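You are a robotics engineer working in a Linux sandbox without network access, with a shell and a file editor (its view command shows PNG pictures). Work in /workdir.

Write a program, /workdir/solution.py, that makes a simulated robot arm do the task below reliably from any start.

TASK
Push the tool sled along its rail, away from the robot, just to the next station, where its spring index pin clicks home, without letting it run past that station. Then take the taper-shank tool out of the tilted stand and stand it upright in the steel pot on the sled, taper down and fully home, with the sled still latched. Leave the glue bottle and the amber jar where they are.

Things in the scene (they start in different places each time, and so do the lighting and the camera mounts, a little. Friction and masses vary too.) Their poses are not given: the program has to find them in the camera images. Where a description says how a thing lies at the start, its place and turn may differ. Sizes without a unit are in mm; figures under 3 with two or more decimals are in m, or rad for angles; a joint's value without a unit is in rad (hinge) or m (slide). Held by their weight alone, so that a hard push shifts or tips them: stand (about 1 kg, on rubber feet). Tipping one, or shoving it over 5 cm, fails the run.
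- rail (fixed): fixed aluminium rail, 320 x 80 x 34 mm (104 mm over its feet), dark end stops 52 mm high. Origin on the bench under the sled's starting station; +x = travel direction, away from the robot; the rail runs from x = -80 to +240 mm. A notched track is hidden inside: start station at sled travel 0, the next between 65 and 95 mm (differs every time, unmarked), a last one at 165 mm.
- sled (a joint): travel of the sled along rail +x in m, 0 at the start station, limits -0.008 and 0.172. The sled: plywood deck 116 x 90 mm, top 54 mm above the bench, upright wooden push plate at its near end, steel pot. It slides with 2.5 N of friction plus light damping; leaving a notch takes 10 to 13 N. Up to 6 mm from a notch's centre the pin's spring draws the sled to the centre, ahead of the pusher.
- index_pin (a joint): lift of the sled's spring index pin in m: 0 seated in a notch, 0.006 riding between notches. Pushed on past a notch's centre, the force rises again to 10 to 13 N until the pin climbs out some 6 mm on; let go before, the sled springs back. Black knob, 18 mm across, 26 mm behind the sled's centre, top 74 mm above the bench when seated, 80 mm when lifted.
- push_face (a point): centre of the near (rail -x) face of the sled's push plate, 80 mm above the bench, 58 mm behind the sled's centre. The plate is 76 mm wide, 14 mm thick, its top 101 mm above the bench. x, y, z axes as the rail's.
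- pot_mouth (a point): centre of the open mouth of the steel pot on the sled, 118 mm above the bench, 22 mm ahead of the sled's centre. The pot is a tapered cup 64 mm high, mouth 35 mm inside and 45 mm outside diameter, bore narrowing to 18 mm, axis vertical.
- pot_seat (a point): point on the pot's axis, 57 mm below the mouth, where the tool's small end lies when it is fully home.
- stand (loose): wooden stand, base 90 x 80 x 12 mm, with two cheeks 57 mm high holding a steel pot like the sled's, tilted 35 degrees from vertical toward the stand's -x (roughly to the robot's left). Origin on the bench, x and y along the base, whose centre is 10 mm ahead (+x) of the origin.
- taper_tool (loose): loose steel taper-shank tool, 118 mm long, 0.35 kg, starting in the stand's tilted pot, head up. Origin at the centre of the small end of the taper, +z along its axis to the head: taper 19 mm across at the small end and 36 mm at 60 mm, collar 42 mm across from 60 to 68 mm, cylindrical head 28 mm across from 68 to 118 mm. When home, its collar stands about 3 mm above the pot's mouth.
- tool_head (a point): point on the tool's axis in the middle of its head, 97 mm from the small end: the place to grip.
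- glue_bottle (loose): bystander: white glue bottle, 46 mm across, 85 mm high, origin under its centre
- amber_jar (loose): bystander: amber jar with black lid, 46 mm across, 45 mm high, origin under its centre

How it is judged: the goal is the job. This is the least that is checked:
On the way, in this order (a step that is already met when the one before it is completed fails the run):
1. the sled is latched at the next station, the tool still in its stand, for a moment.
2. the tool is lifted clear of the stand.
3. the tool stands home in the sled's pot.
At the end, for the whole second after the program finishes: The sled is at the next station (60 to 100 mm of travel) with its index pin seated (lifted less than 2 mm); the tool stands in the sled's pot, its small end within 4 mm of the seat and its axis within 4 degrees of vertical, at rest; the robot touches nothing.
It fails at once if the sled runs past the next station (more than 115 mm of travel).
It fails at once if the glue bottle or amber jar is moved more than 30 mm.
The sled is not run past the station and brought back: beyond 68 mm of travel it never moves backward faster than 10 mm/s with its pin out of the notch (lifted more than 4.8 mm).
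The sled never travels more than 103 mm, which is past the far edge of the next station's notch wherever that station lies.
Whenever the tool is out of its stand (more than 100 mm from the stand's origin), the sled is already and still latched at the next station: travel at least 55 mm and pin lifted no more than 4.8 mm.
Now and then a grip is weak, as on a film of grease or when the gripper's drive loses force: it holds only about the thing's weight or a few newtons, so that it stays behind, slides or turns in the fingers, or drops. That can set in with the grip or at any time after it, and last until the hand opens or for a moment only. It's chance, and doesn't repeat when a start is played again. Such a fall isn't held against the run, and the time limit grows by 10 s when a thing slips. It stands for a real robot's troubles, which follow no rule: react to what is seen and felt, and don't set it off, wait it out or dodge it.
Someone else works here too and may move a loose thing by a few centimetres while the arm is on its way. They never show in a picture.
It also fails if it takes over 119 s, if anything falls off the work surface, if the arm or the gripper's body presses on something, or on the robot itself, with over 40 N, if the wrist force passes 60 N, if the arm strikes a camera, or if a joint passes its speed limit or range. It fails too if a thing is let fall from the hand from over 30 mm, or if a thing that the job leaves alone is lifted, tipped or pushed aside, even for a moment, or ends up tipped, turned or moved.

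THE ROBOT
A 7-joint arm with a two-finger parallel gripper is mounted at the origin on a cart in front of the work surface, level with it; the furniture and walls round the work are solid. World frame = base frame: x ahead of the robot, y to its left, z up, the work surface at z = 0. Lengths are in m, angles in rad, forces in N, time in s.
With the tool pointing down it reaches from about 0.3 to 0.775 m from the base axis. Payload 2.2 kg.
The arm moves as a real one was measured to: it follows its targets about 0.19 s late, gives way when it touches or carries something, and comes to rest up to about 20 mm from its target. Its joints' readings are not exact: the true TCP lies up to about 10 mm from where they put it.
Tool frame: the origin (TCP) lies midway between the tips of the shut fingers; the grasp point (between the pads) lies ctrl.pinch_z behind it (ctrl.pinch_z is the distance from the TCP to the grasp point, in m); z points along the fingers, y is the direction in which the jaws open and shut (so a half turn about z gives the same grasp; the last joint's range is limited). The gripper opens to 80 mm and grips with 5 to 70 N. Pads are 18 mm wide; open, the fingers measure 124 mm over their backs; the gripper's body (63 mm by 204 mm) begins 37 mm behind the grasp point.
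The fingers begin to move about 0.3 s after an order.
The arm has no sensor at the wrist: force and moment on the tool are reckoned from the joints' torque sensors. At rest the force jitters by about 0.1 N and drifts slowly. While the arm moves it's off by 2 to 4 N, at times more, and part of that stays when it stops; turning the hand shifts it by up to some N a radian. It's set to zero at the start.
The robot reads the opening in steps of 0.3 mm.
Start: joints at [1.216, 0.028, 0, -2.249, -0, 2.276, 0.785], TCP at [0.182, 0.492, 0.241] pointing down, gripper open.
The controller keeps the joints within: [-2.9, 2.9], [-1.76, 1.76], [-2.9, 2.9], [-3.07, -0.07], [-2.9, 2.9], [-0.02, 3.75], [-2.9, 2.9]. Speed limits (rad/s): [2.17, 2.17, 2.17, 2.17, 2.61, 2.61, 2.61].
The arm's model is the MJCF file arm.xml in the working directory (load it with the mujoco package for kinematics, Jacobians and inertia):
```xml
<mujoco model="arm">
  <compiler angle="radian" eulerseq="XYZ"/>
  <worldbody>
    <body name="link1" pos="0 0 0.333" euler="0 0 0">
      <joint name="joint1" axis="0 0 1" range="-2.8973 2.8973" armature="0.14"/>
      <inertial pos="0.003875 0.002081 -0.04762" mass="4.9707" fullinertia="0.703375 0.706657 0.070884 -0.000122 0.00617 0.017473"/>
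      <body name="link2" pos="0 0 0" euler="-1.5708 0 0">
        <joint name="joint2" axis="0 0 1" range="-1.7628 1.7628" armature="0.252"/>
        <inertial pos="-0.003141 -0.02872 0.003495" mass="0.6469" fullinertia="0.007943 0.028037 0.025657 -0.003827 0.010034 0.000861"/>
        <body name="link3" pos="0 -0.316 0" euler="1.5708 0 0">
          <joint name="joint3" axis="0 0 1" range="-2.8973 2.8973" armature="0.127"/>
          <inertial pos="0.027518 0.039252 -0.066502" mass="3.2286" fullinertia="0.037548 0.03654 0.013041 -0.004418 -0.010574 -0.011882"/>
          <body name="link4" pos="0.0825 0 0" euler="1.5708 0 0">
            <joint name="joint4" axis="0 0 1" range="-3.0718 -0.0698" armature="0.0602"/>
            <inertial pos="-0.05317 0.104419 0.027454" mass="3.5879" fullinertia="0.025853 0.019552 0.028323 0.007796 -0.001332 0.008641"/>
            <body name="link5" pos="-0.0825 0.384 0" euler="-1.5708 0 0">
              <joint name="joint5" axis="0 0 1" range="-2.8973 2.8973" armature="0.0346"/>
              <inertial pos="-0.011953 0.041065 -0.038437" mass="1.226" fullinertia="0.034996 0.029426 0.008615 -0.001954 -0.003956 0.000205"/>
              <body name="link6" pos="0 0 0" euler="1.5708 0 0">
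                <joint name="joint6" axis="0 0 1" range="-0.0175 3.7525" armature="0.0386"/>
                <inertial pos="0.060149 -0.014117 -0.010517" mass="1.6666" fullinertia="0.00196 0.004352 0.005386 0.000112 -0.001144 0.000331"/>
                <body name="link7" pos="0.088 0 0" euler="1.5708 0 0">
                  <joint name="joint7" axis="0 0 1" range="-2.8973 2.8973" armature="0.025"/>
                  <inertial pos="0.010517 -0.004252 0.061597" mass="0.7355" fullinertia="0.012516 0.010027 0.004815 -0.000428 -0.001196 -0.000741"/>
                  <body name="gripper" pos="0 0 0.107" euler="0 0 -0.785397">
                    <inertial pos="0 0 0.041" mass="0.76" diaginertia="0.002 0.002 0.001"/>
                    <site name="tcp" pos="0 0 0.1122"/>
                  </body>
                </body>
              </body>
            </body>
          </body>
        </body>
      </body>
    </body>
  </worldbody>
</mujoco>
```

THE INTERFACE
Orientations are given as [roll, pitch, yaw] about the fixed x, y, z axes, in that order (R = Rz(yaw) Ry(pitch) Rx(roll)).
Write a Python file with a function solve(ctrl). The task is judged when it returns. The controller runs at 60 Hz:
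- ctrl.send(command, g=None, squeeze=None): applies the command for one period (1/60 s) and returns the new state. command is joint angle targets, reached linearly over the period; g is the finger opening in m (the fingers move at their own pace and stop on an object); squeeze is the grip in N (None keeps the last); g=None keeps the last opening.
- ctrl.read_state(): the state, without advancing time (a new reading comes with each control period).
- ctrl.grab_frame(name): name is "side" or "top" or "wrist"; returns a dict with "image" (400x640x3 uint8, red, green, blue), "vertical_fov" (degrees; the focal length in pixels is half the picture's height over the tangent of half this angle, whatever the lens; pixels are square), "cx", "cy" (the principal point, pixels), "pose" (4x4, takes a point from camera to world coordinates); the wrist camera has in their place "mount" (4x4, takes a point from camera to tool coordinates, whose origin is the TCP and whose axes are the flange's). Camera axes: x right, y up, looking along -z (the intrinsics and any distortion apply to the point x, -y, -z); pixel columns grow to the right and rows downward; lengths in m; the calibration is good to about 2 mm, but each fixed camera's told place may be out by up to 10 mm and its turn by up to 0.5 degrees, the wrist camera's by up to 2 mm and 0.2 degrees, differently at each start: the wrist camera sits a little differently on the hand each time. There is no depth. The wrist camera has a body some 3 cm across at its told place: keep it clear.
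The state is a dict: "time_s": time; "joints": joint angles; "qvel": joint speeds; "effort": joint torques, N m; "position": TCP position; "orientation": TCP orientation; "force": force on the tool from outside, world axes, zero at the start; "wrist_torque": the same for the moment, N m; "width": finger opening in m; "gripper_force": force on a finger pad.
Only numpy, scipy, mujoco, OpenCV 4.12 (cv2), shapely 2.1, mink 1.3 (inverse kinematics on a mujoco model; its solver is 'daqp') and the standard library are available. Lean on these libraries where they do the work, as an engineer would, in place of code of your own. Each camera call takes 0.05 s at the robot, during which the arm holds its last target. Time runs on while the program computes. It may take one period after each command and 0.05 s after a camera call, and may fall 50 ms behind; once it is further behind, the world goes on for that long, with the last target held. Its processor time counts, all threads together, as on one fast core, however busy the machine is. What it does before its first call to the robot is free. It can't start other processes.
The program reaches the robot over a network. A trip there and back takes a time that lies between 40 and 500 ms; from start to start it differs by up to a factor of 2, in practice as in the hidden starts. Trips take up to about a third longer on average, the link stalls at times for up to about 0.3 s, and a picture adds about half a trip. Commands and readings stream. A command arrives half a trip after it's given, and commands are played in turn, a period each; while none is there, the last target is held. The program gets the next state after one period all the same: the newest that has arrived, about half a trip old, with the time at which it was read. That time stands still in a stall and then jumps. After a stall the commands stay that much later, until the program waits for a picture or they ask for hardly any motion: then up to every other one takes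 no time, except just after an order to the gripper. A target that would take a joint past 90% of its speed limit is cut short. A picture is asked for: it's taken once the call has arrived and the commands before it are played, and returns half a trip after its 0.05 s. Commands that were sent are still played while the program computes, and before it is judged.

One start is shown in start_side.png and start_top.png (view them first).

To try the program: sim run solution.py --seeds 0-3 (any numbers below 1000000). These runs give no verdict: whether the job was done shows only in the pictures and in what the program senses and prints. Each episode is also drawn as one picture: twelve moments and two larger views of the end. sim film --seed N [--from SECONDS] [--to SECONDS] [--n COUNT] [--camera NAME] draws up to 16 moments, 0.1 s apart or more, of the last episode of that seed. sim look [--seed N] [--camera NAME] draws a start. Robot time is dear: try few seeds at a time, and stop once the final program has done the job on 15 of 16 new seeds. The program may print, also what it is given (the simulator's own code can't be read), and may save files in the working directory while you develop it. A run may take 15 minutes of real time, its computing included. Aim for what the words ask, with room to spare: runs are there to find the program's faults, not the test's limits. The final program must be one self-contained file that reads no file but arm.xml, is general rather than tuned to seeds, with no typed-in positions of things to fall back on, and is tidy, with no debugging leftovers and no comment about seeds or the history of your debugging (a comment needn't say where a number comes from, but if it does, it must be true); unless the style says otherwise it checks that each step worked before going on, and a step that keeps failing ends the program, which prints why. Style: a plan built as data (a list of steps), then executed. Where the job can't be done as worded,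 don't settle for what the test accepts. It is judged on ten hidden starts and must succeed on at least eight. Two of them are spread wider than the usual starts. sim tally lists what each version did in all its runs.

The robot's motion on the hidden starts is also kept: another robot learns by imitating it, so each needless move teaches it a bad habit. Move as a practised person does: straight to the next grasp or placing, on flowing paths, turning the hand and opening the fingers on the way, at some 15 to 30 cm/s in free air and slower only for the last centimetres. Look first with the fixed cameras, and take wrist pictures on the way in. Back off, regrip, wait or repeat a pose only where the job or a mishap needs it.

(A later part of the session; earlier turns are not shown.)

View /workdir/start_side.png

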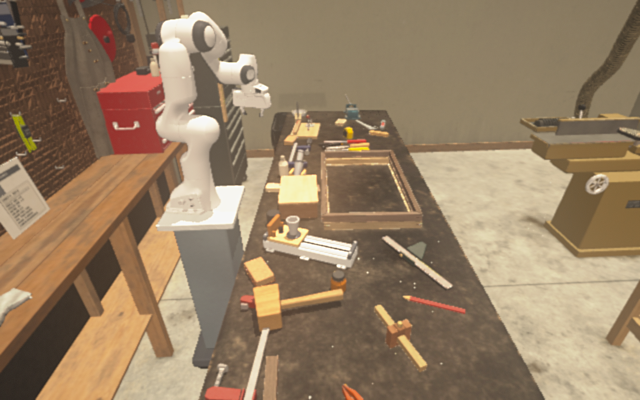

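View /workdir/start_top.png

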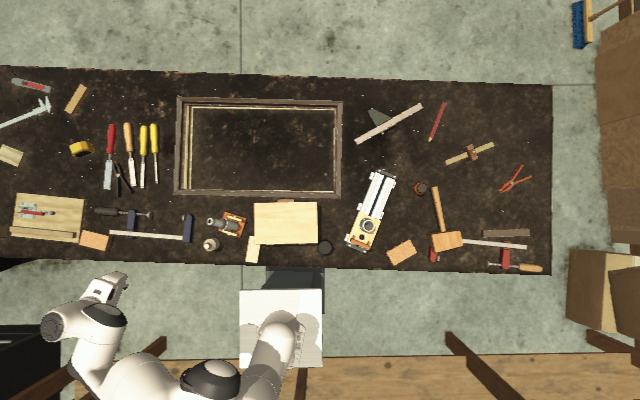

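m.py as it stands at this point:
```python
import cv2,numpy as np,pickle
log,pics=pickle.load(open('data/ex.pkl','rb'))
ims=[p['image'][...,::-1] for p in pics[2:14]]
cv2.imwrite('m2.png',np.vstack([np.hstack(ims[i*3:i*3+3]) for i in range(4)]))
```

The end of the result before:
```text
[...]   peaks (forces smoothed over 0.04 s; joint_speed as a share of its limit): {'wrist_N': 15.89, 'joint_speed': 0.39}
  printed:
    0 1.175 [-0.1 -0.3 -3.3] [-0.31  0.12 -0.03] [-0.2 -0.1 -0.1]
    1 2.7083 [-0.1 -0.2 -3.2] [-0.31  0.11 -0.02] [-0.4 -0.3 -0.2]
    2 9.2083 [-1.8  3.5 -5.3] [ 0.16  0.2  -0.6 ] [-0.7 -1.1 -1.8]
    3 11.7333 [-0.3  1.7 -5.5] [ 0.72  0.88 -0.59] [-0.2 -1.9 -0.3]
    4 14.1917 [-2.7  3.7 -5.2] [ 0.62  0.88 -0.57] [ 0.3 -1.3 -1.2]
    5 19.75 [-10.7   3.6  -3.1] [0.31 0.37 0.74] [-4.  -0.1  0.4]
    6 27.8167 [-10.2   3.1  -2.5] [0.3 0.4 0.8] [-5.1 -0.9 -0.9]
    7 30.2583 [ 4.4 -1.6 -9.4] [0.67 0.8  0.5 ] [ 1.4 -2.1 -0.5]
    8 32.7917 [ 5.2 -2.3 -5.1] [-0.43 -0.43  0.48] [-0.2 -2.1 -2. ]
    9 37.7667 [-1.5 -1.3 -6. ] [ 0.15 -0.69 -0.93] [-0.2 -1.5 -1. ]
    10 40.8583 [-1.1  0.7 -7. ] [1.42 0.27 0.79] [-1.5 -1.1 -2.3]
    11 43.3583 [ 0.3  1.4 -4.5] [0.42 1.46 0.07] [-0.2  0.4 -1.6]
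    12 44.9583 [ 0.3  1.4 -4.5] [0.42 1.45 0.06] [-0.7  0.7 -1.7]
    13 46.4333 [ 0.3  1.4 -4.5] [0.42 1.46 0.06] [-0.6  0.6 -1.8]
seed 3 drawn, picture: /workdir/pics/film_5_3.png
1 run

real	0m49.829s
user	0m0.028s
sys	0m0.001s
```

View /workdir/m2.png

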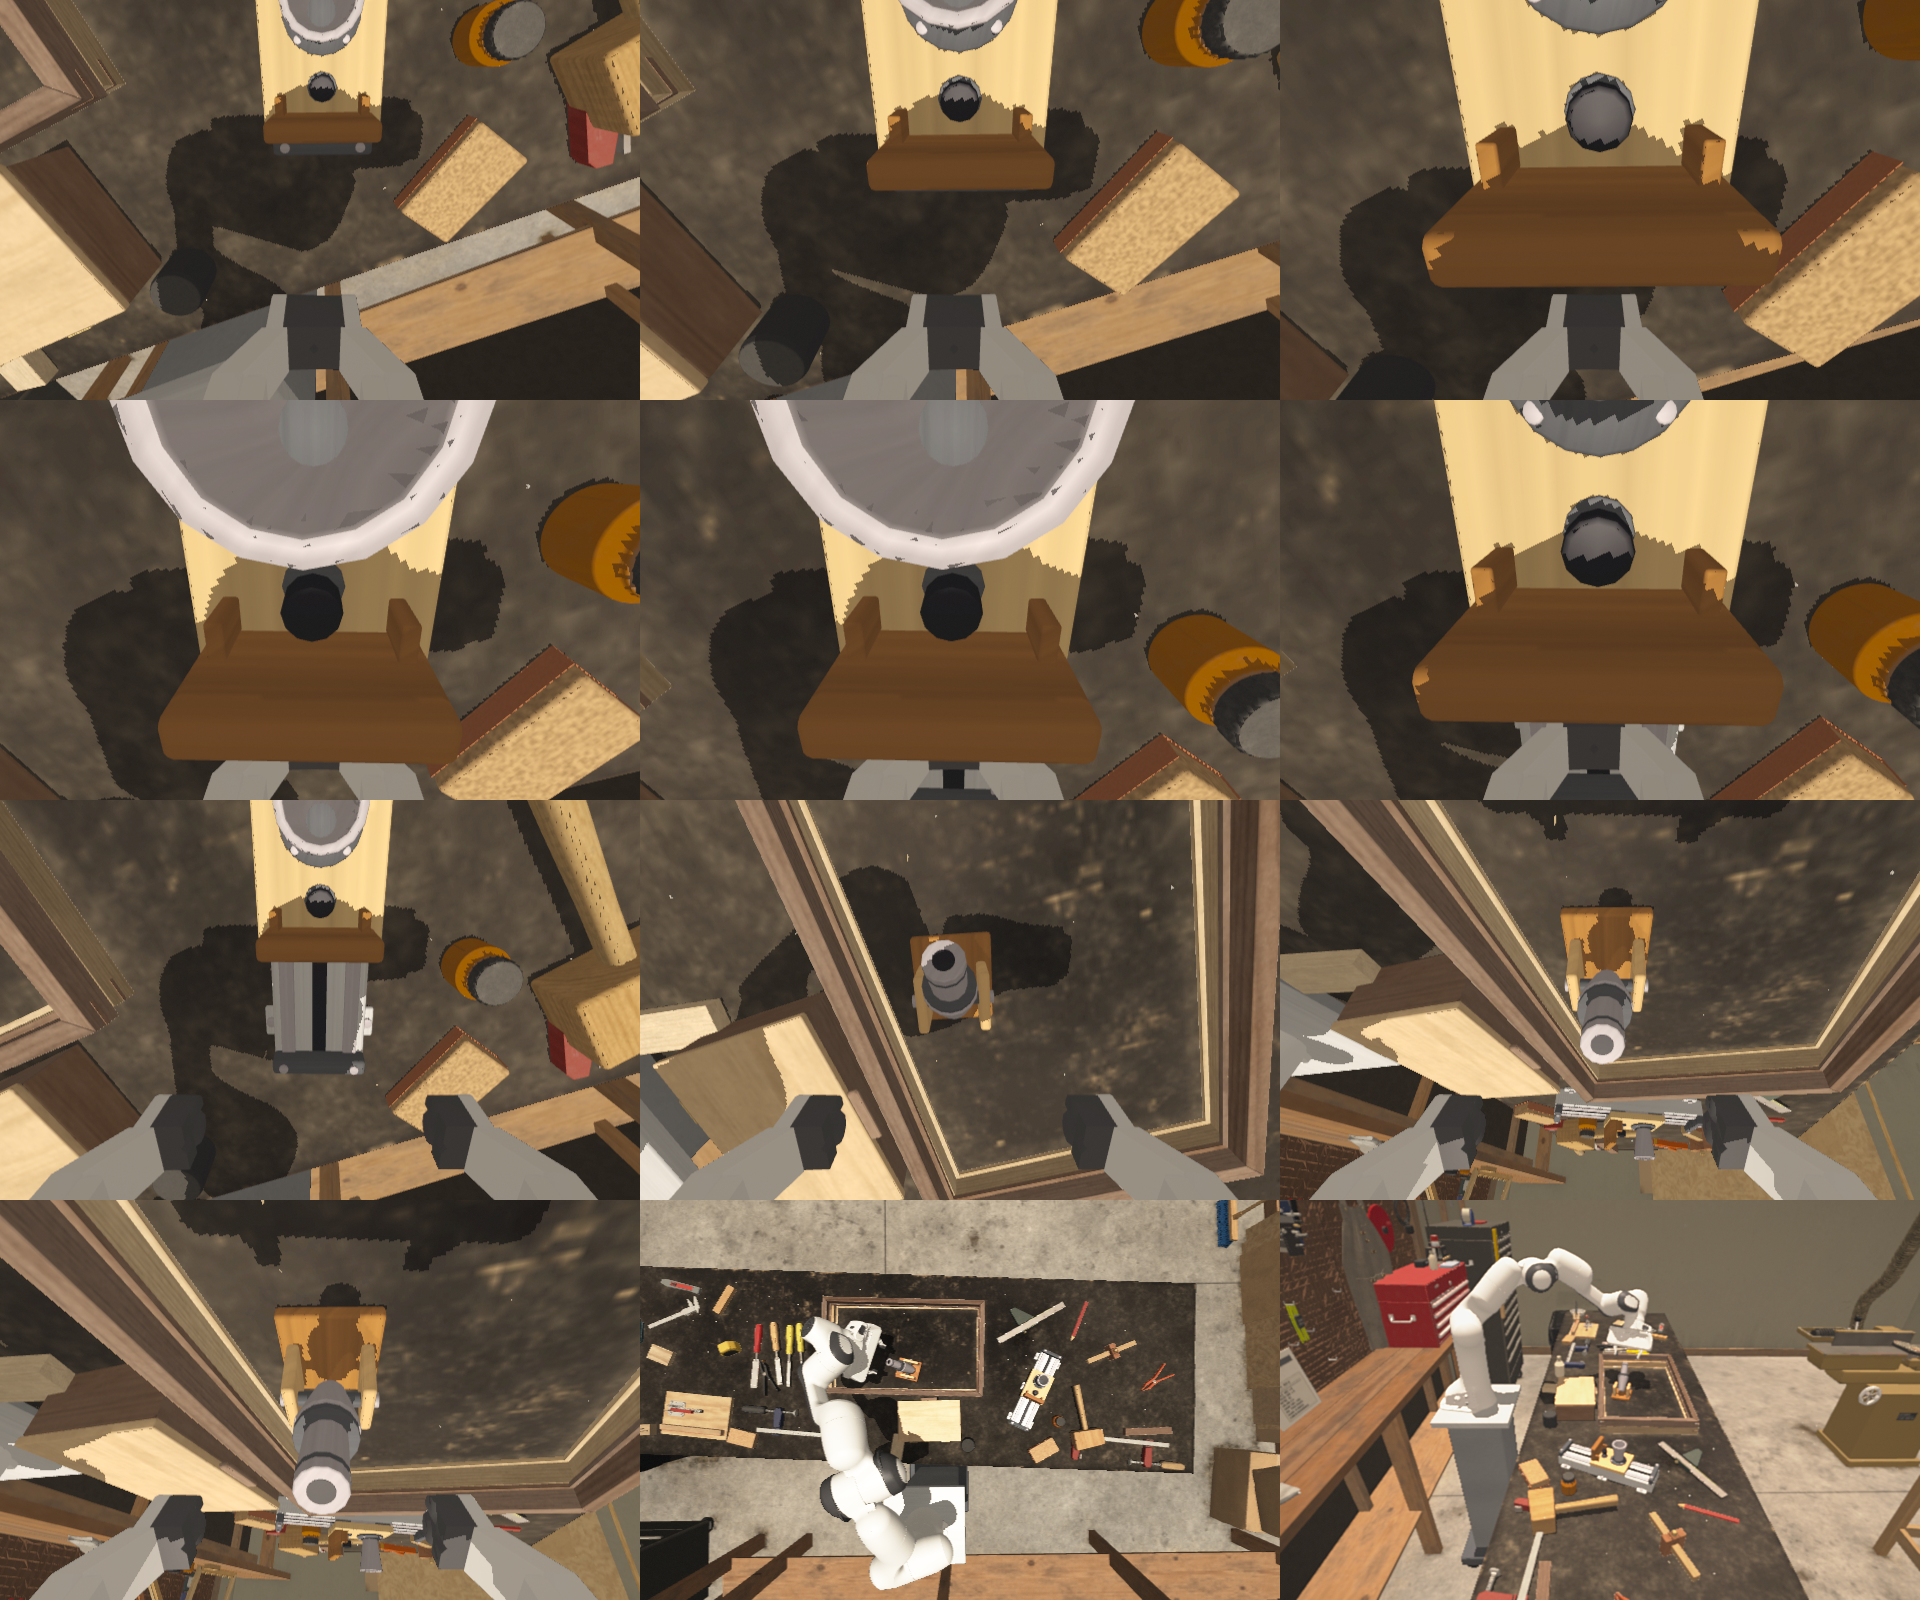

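```bash
cd /workdir; cat > plot.py <<'E'
import cv2,numpy as np
C=[(200,0,0),(0,150,0),(0,0,220),(0,150,200),(160,0,160),(120,120,0),(0,0,0)]
def panel(x,ys,title,W=1500,H=280):
    im=np.full((H,W,3),255,np.uint8);ys=[np.asarray(y) for y in ys];x=np.asarray(x)
    lo=min(y.min() for y in ys);hi=max(y.max() for y in ys)+1e-9
    X=lambda v:50+(v-x.min())/(x.max()-x.min())*(W-60);Y=lambda v:H-20-(v-lo)/(hi-lo)*(H-35)
    def ticks(a,b,n):
        s=10**np.floor(np.log10((b-a)/n));s*=min([k for k in(1,2,5,10) if (b-a)/(s*k)<=n]);return np.arange(np.ceil(a/s)*s,b,s)
    for t in ticks(lo,hi,10): cv2.line(im,(50,int(Y(t))),(W,int(Y(t))),(225,)*3);cv2.putText(im,f'{t:.3g}',(2,int(Y(t))+4),0,.4,(0,0,0))
    for t in ticks(x.min(),x.max(),25): cv2.line(im,(int(X(t)),0),(int(X(t)),H-20),(225,)*3);cv2.putText(im,f'{t:.4g}',(int(X(t))-8,H-5),0,.4,(0,0,0))
    for y,c in zip(ys,C): cv2.polylines(im,[np.c_[X(x),Y(y)].astype(np.int32)],False,c,1,cv2.LINE_AA)
    cv2.putText(im,title,(60,14),0,.5,(0,0,0));return im
def save(ps,f='m2.png'): cv2.imwrite(f,np.vstack(ps))
E
cat > m.py <<'E'
import pickle;from plot import *
log,pics=pickle.load(open('data/ex.pkl','rb'))
A=lambda k,L=log:np.array([l[k] for l in L])
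yaw=np.radians(-26);ex=np.array([np.cos(yaw),np.sin(yaw),0]);face=np.array([.47,-.42,0])-.08*ex
t=A('time_s');L=[l for l in log if 13.5<l['time_s']<30]
x=(A('position',L)-face)@ex*1e3;xc=(A('pc',L)-face)@ex*1e3
save([panel(t,A('force').T,'force'),panel(t,(A('joints')-A('cmd')).T.clip(-.03,.03),'joint err'),
panel(A('time_s',L),[-A('force',L)@ex,xc-x],'F, lag'),panel(A('time_s',L),[x,xc],'x'),panel(x,[-A('force',L)@ex],'F vs x')])
E
python m.py
```

View /workdir/m2.png

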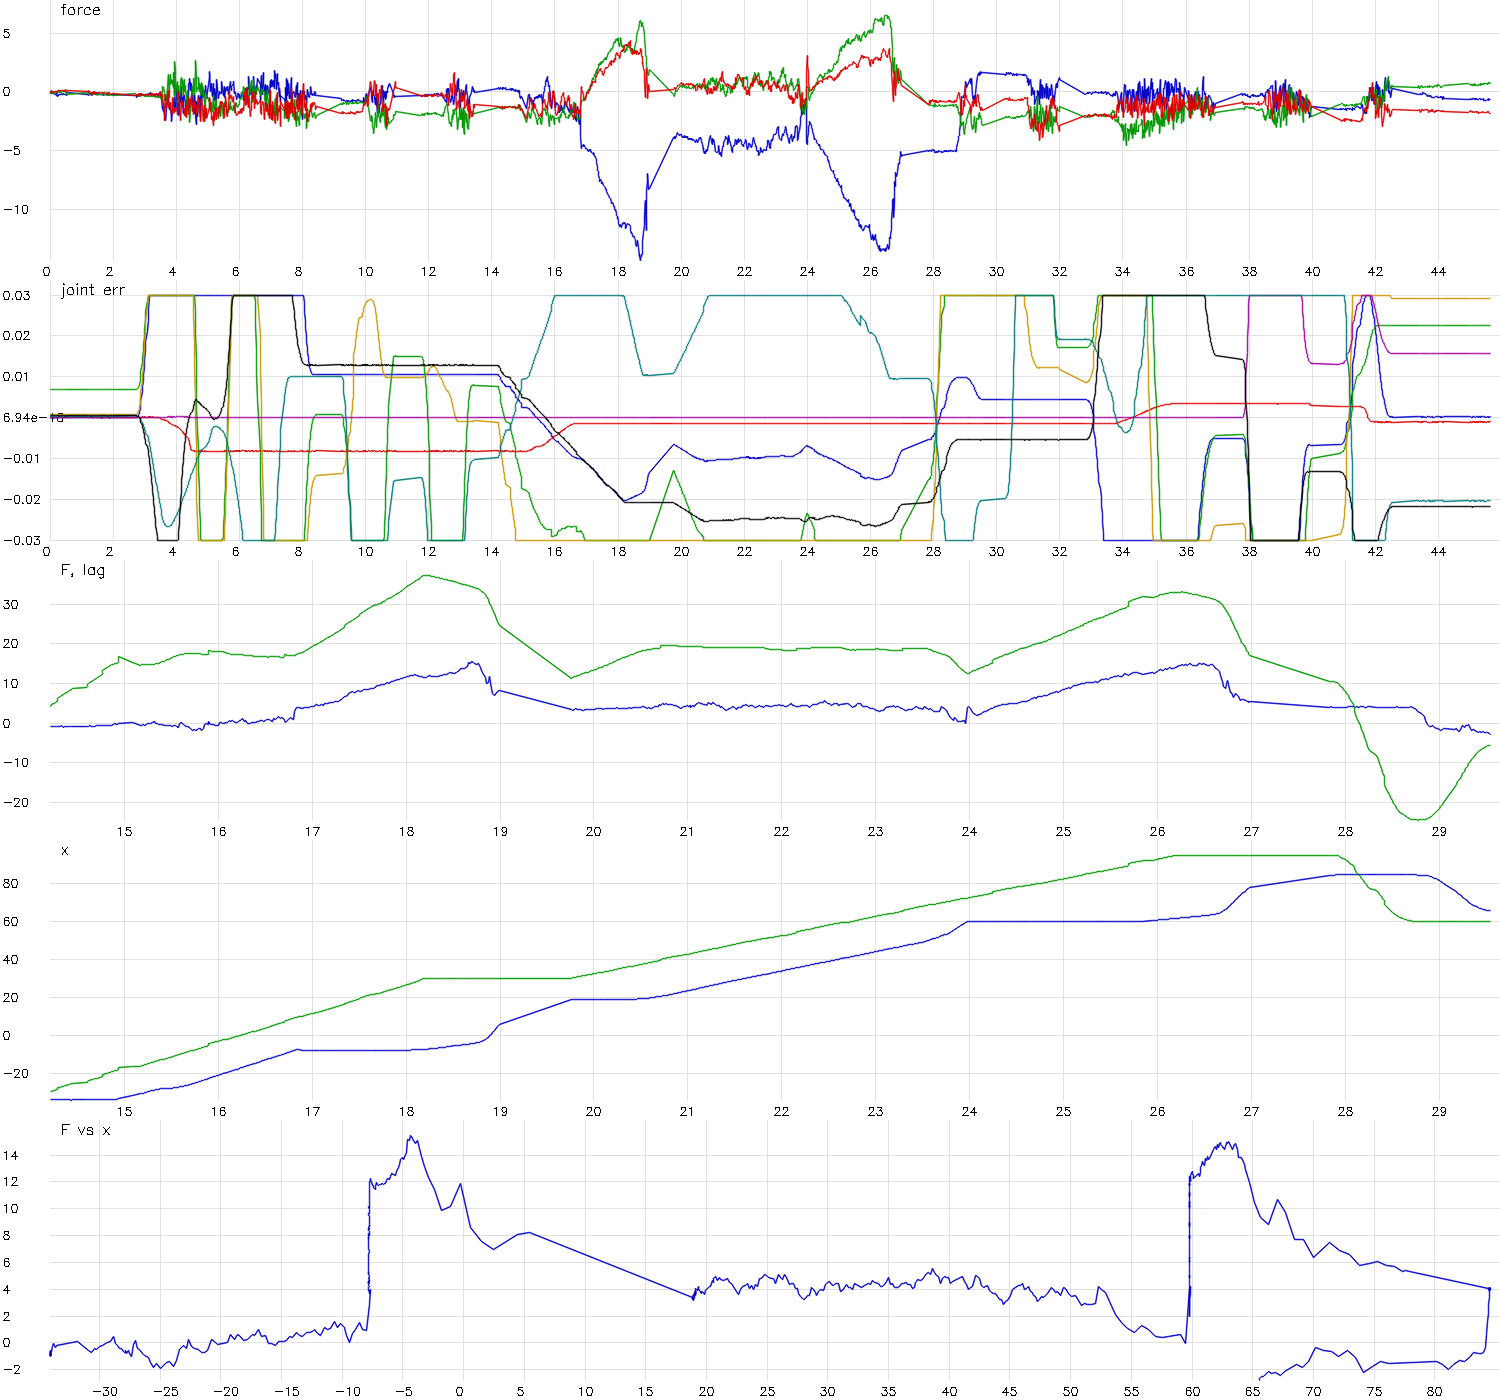

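```bash
cd /workdir; cat > idf.py <<'E'
import pickle,mujoco;from plot import *
from scipy.optimize import least_squares
from scipy.ndimage import uniform_filter1d as uf
np.set_printoptions(precision=3,suppress=True,linewidth=150)
m=mujoco.MjModel.from_xml_path('arm.xml');d=mujoco.MjData(m)
log,pics=pickle.load(open('data/ex.pkl','rb'))
A=lambda k,L=log:np.array([l[k] for l in L])
t=A('time_s');q=A('joints');qd=A('qvel');c=A('cmd');F=A('force')
print(np.unique(np.round(np.diff(t)*120),return_counts=True))
Js=[];Ms=[];G=[]
for qi in q:
    d.qpos[:]=qi;mujoco.mj_forward(m,d);jp=np.zeros((3,7));jr=jp.copy();mujoco.mj_jac(m,d,jp,jr,d.xpos[m.body('gripper').id],m.body('gripper').id);Js.append(np.vstack([jp,jr]))
    M=np.zeros((7,7));mujoco.mj_fullM(m,M,d.qM) if hasattr(d,'qM') else mujoco.mj_fullM(m,d,M);Ms.append(M);G.append(d.qfrc_bias.copy())
J=np.array(Js);M=np.array(Ms);G=np.array(G)
qdd=np.gradient(uf(qd,7,axis=0),axis=0)*60
free=(t<16.5)|(t>30)
Kq=np.array([40,30,50,25,35,25,10.]);Dq=np.array([4,6,5,5,3,2,1.])
def tau(kx,kr,dx,dr,D):
    e=np.array([np.interp(np.arange(len(c))-D,np.arange(len(c)),c[:,i]) for i in range(7)]).T-q
    K=np.diag(Kq)+np.einsum('nki,k,nkj->nij',J,np.r_[[kx]*3,[kr]*3],J)
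    B=np.diag(Dq)+np.einsum('nki,k,nkj->nij',J,np.r_[[dx]*3,[dr]*3],J)
    return np.einsum('nij,nj->ni',K,e)-np.einsum('nij,nj->ni',B,qd)-np.einsum('nij,nj->ni',M,qdd)
for kx in (400,750):
    for p in pics:
        s=p['state'];i=np.argmin(abs(t-s['time_s']+.5))
        K=np.diag(Kq)+J[i].T@np.diag(np.r_[[kx]*3,[15]*3])@J[i];print(kx,K@(c[i]-s['joints']))
print((A('effort')-G)[::150])
E
python idf.py
```

```text
(array([  0.,   1.,   2.,   3.,   4.,   5.,   6.,   7.,   8.,   9.,  10.,  11.,  12.,  13.,  14.,  15.,  17.,  19.,  79.,  88.,  90.,  91.,  92.,
        95.,  96.,  97.,  98., 100., 102., 108.]), array([ 177,   95, 1772,   29,   18,   12,   14,    8,    4,    4,    1,    2,    2,    1,    2,    3,    1,    1,    1,    1,    1,    1,    1,
          1,    2,    1,    1,    1,    1,    1]))
Traceback (most recent call last):
  File "/workdir/idf.py", line 13, in <module>
    M=np.zeros((7,7));mujoco.mj_fullM(m,M,d.qM) if hasattr(d,'qM') else mujoco.mj_fullM(m,d,M);Ms.append(M);G.append(d.qfrc_bias.copy())
                      ~~~~~~~~~~~~~~~^^^^^^^^^^
TypeError: mj_fullM(): incompatible function arguments. The following argument types are supported:
    1. (m: mujoco._structs.MjModel, d: mujoco._structs.MjData, dst: typing.Annotated[numpy.typing.NDArray[numpy.float64], "[m, n]", "flags.writeable", "flags.c_contiguous"]) -> None

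Invoked with: <mujoco._structs.MjModel object at 0x7f16dc9481b0>, array([[0., 0., 0., 0., 0., 0., 0.],
       [0., 0., 0., 0., 0., 0., 0.],
       [0., 0., 0., 0., 0., 0., 0.],
       [0., 0., 0., 0., 0., 0., 0.],
       [0., 0., 0., 0., 0., 0., 0.],
       [0., 0., 0., 0., 0., 0., 0.],
       [0., 0., 0., 0., 0., 0., 0.]]), array([ 1.529,  2.141, -0.022,  1.387, -0.021,  1.275,  1.103, -0.011, -0.907, -0.012,  0.062,  0.022, -0.023, -0.014, -0.025,  0.096, -0.   ,
        0.174,  0.002, -0.139,  0.002,  0.031, -0.002,  0.004, -0.002, -0.01 ,  0.001, -0.01 ])
```

```bash
cd /workdir; sed -i "s/mujoco.mj_fullM(m,M,d.qM) if hasattr(d,'qM') else //" idf.py; python idf.py
```

```text
(array([  0.,   1.,   2.,   3.,   4.,   5.,   6.,   7.,   8.,   9.,  10.,  11.,  12.,  13.,  14.,  15.,  17.,  19.,  79.,  88.,  90.,  91.,  92.,
        95.,  96.,  97.,  98., 100., 102., 108.]), array([ 177,   95, 1772,   29,   18,   12,   14,    8,    4,    4,    1,    2,    2,    1,    2,    3,    1,    1,    1,    1,    1,    1,    1,
          1,    2,    1,    1,    1,    1,    1]))
400 [ 0.014 -0.987  0.006  0.592 -0.005  0.178 -0.011]
400 [ 0.014 -0.976  0.003  0.582 -0.004  0.175 -0.01 ]
400 [-0.523 -1.205  0.315  1.721 -0.113  0.144 -0.287]
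400 [-0.52  -1.875  0.311  0.754 -0.104  0.817 -0.284]
400 [-0.495 -1.751  0.338  1.389 -0.099  0.819 -0.278]
400 [ 1.085 -0.987  0.933  2.854  0.133  0.384  0.401]
400 [ 1.102 -0.818  0.949  2.64   0.166  0.366  0.417]
400 [-0.774 -3.294 -0.486 -0.144  0.118  0.83   0.185]
400 [-0.755 -1.57  -0.48   0.023  0.075 -0.633  0.181]
400 [ 0.765 -1.188  0.352  1.868 -0.14  -0.687 -0.385]
400 [ 0.297 -1.262 -0.42   1.766 -0.779 -0.875  0.4  ]
400 [-0.05  -2.194 -0.194  0.093 -0.78   0.653  0.464]
400 [-0.044 -2.186 -0.188  0.088 -0.779  0.653  0.462]
400 [-0.047 -2.188 -0.191  0.092 -0.781  0.653  0.463]
750 [ 0.017 -1.593  0.009  1.05  -0.005  0.264 -0.011]
750 [ 0.016 -1.574  0.006  1.033 -0.003  0.259 -0.01 ]
750 [-0.747 -2.181  0.091  2.866 -0.12   0.43  -0.287]
750 [-0.741 -2.861  0.086  1.368 -0.101  0.952 -0.284]
750 [-0.687 -2.831  0.135  2.351 -0.088  1.069 -0.278]
750 [ 1.974 -2.075  1.837  4.552  0.103  0.837  0.401]
750 [ 2.058 -1.82   1.866  4.102  0.162  0.777  0.417]
750 [-1.181 -5.02  -0.883  0.299  0.123  0.882  0.185]
750 [-1.152 -2.636 -0.86   0.369  0.061 -0.626  0.181]
750 [ 1.041 -2.498  0.613  3.098 -0.124 -0.384 -0.385]
750 [ 0.497 -2.658 -0.322  2.751 -0.847 -0.714  0.4  ]
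750 [-0.071 -3.239 -0.257  0.531 -0.817  0.581  0.464]
750 [-0.061 -3.226 -0.247  0.522 -0.815  0.58   0.462]
750 [-0.066 -3.229 -0.251  0.527 -0.817  0.581  0.463]
[[ 0.002 -0.886  0.001  0.504 -0.003  0.149 -0.025]
 [-1.747 -3.771 -1.445  0.9    0.027  0.611  0.304]
 [-1.354 -1.703 -0.328  1.023 -0.053  0.449 -0.108]
 [ 0.185 -2.041  1.041  2.412 -0.043  0.309 -0.427]
 [ 0.771  0.892  1.66  -1.529 -0.127  0.511 -0.443]
 [ 1.32  -0.308  1.741  0.578 -0.198 -0.262 -0.231]
 [ 3.823 -1.609  3.461  5.851 -0.133  1.191  0.045]
 [ 2.171 -0.865  2.138  2.613  0.071 -0.248  0.293]
 [ 2.123 -1.258  2.117  2.741  0.13  -0.178  0.307]
 [ 3.421 -2.081  3.164  5.091  0.09   1.059  0.25 ]
 [-0.382 -3.037  0.012 -1.145  0.06   0.399  0.073]
 [ 2.534 -4.52   2.345 -0.238 -0.103 -0.473 -0.557]
 [ 1.295 -1.83   1.039  2.104 -0.058 -0.63  -0.474]
 [ 0.518 -3.717 -0.004  2.882 -0.678 -0.414  0.477]
 [-0.477 -3.261 -0.508  0.76  -0.951  0.646  0.484]]
```

```bash
cd /workdir; cat >> idf.py <<'E'
print('-----')
E_=A('effort')-G
rest=np.array([i>45 and np.abs(c[i]-c[i-40]).max()<1e-5 and np.abs(qd[i]).max()<.004 for i in range(len(t))]);print(rest.sum())
for p in pics:
    s=p['state'];i=np.argmin(abs(t-s['time_s']+.5))
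    d.qpos[:]=s['joints'];mujoco.mj_forward(m,d)
    K=np.diag(Kq)+J[i].T@np.diag(np.r_[[400]*3,[15]*3])@J[i];print(K@(c[i]-s['joints']),s['effort']-d.qfrc_bias)
# friction
ps=[]
R=E_-np.einsum('nij,nj->ni',M,qdd)
for j in range(7):
    mv=free&(abs(qd[:,j])>.02)
    if mv.sum()<10: continue
    X=np.c_[np.sign(qd[mv,j]),qd[mv,j],np.ones(mv.sum()),np.sign(qd[mv,j])*abs(G[mv,j]),G[mv,j]][:,:3]
    w=np.linalg.lstsq(X,R[mv,j],rcond=None)[0];print(j,w,np.std(R[mv,j]-X@w),mv.sum())
    ps.append(panel(t,[R[:,j],np.tanh(qd[:,j]/.02)*w[0]+w[2]],str(j),H=200))
save(ps)
E
python idf.py | sed -n '/-----/,$p'
```

View /workdir/m2.png

```text
-----
153
[ 0.014 -0.987  0.006  0.592 -0.005  0.178 -0.011] [-0.062 -0.869 -0.073  0.576 -0.042  0.122 -0.057]
[ 0.014 -0.976  0.003  0.582 -0.004  0.175 -0.01 ] [-0.128 -1.002 -0.115  0.692 -0.018  0.203 -0.051]
[-0.523 -1.205  0.315  1.721 -0.113  0.144 -0.287] [ 0.136 -2.058  0.946  2.391 -0.071  0.247 -0.429]
[-0.52  -1.875  0.311  0.754 -0.104  0.817 -0.284] [ 0.36  -1.676  1.228  0.242 -0.164  0.55  -0.38 ]
[-0.495 -1.751  0.338  1.389 -0.099  0.819 -0.278] [-0.056 -2.027  0.863  1.141 -0.129  0.715 -0.358]
[ 1.085 -0.987  0.933  2.854  0.133  0.384  0.401] [ 2.451 -1.153  2.426  2.533  0.06   0.281  0.273]
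[ 1.102 -0.818  0.949  2.64   0.166  0.366  0.417] [ 3.427 -2.32   3.367  3.373  0.159  0.538  0.227]
[-0.774 -3.294 -0.486 -0.144  0.118  0.83   0.185] [-0.371 -2.864 -0.02  -1.219  0.092  0.401  0.137]
[-0.755 -1.57  -0.48   0.023  0.075 -0.633  0.181] [ 0.368 -2.628  0.685  0.401  0.135 -0.721  0.113]
[ 0.765 -1.188  0.352  1.868 -0.14  -0.687 -0.385] [ 1.706 -1.746  1.348  2.339 -0.045 -0.588 -0.455]
[ 0.297 -1.262 -0.42   1.766 -0.779 -0.875  0.4  ] [ 0.659 -3.06  -0.035  3.268 -0.881 -0.437  0.406]
[-0.05  -2.194 -0.194  0.093 -0.78   0.653  0.464] [-0.475 -3.241 -0.499  0.657 -0.931  0.657  0.458]
[-0.044 -2.186 -0.188  0.088 -0.779  0.653  0.462] [-0.556 -3.33  -0.594  0.77  -0.988  0.672  0.501]
[-0.047 -2.188 -0.191  0.092 -0.781  0.653  0.463] [-0.628 -3.385 -0.642  0.831 -1.029  0.676  0.497]
0 [1.217 0.605 0.869] 0.5095082896923562 554
1 [ 1.111  0.596 -2.596] 0.613405812090932 666
3 [0.92  0.323 1.06 ] 0.5615836922594111 631
4 [ 0.368 -0.164 -0.368] 0.09058224857807794 108
5 [0.634 0.053 0.042] 0.16311986148050034 398
6 [ 0.464  0.078 -0.033] 0.06116969004138236 401
```

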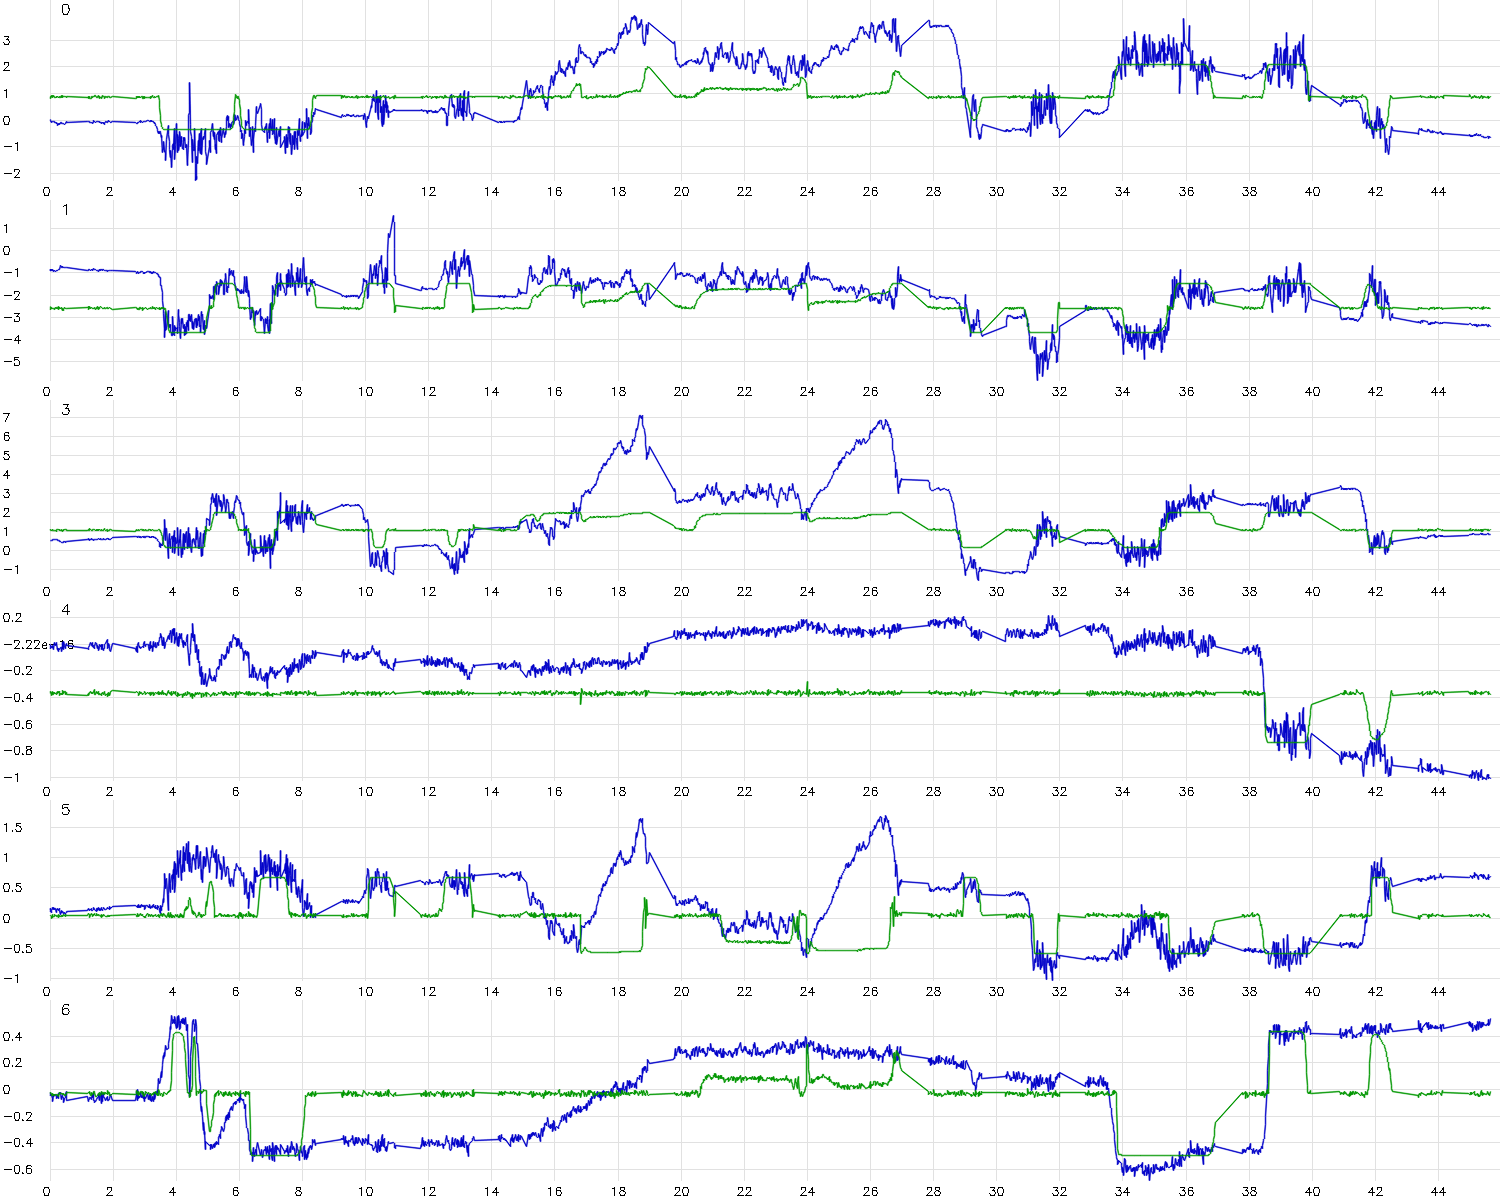

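```bash
cd /workdir; cat > m.py <<'E'
import cv2,numpy as np,pickle
log,pics=pickle.load(open('data/ex.pkl','rb'))
z=lambda i,u,v,w,h,k:cv2.resize(pics[i]['image'][v:v+h,u:u+w,::-1],None,fx=k,fy=k,interpolation=cv2.INTER_CUBIC)
a=np.hstack([z(9,240,100,150,225,4),z(10,250,70,150,225,4),z(11,250,95,150,225,4)])
cv2.imwrite('m2.png',(255*(a/255)**.75).astype(np.uint8))
E
python m.py
```

View /workdir/m2.png

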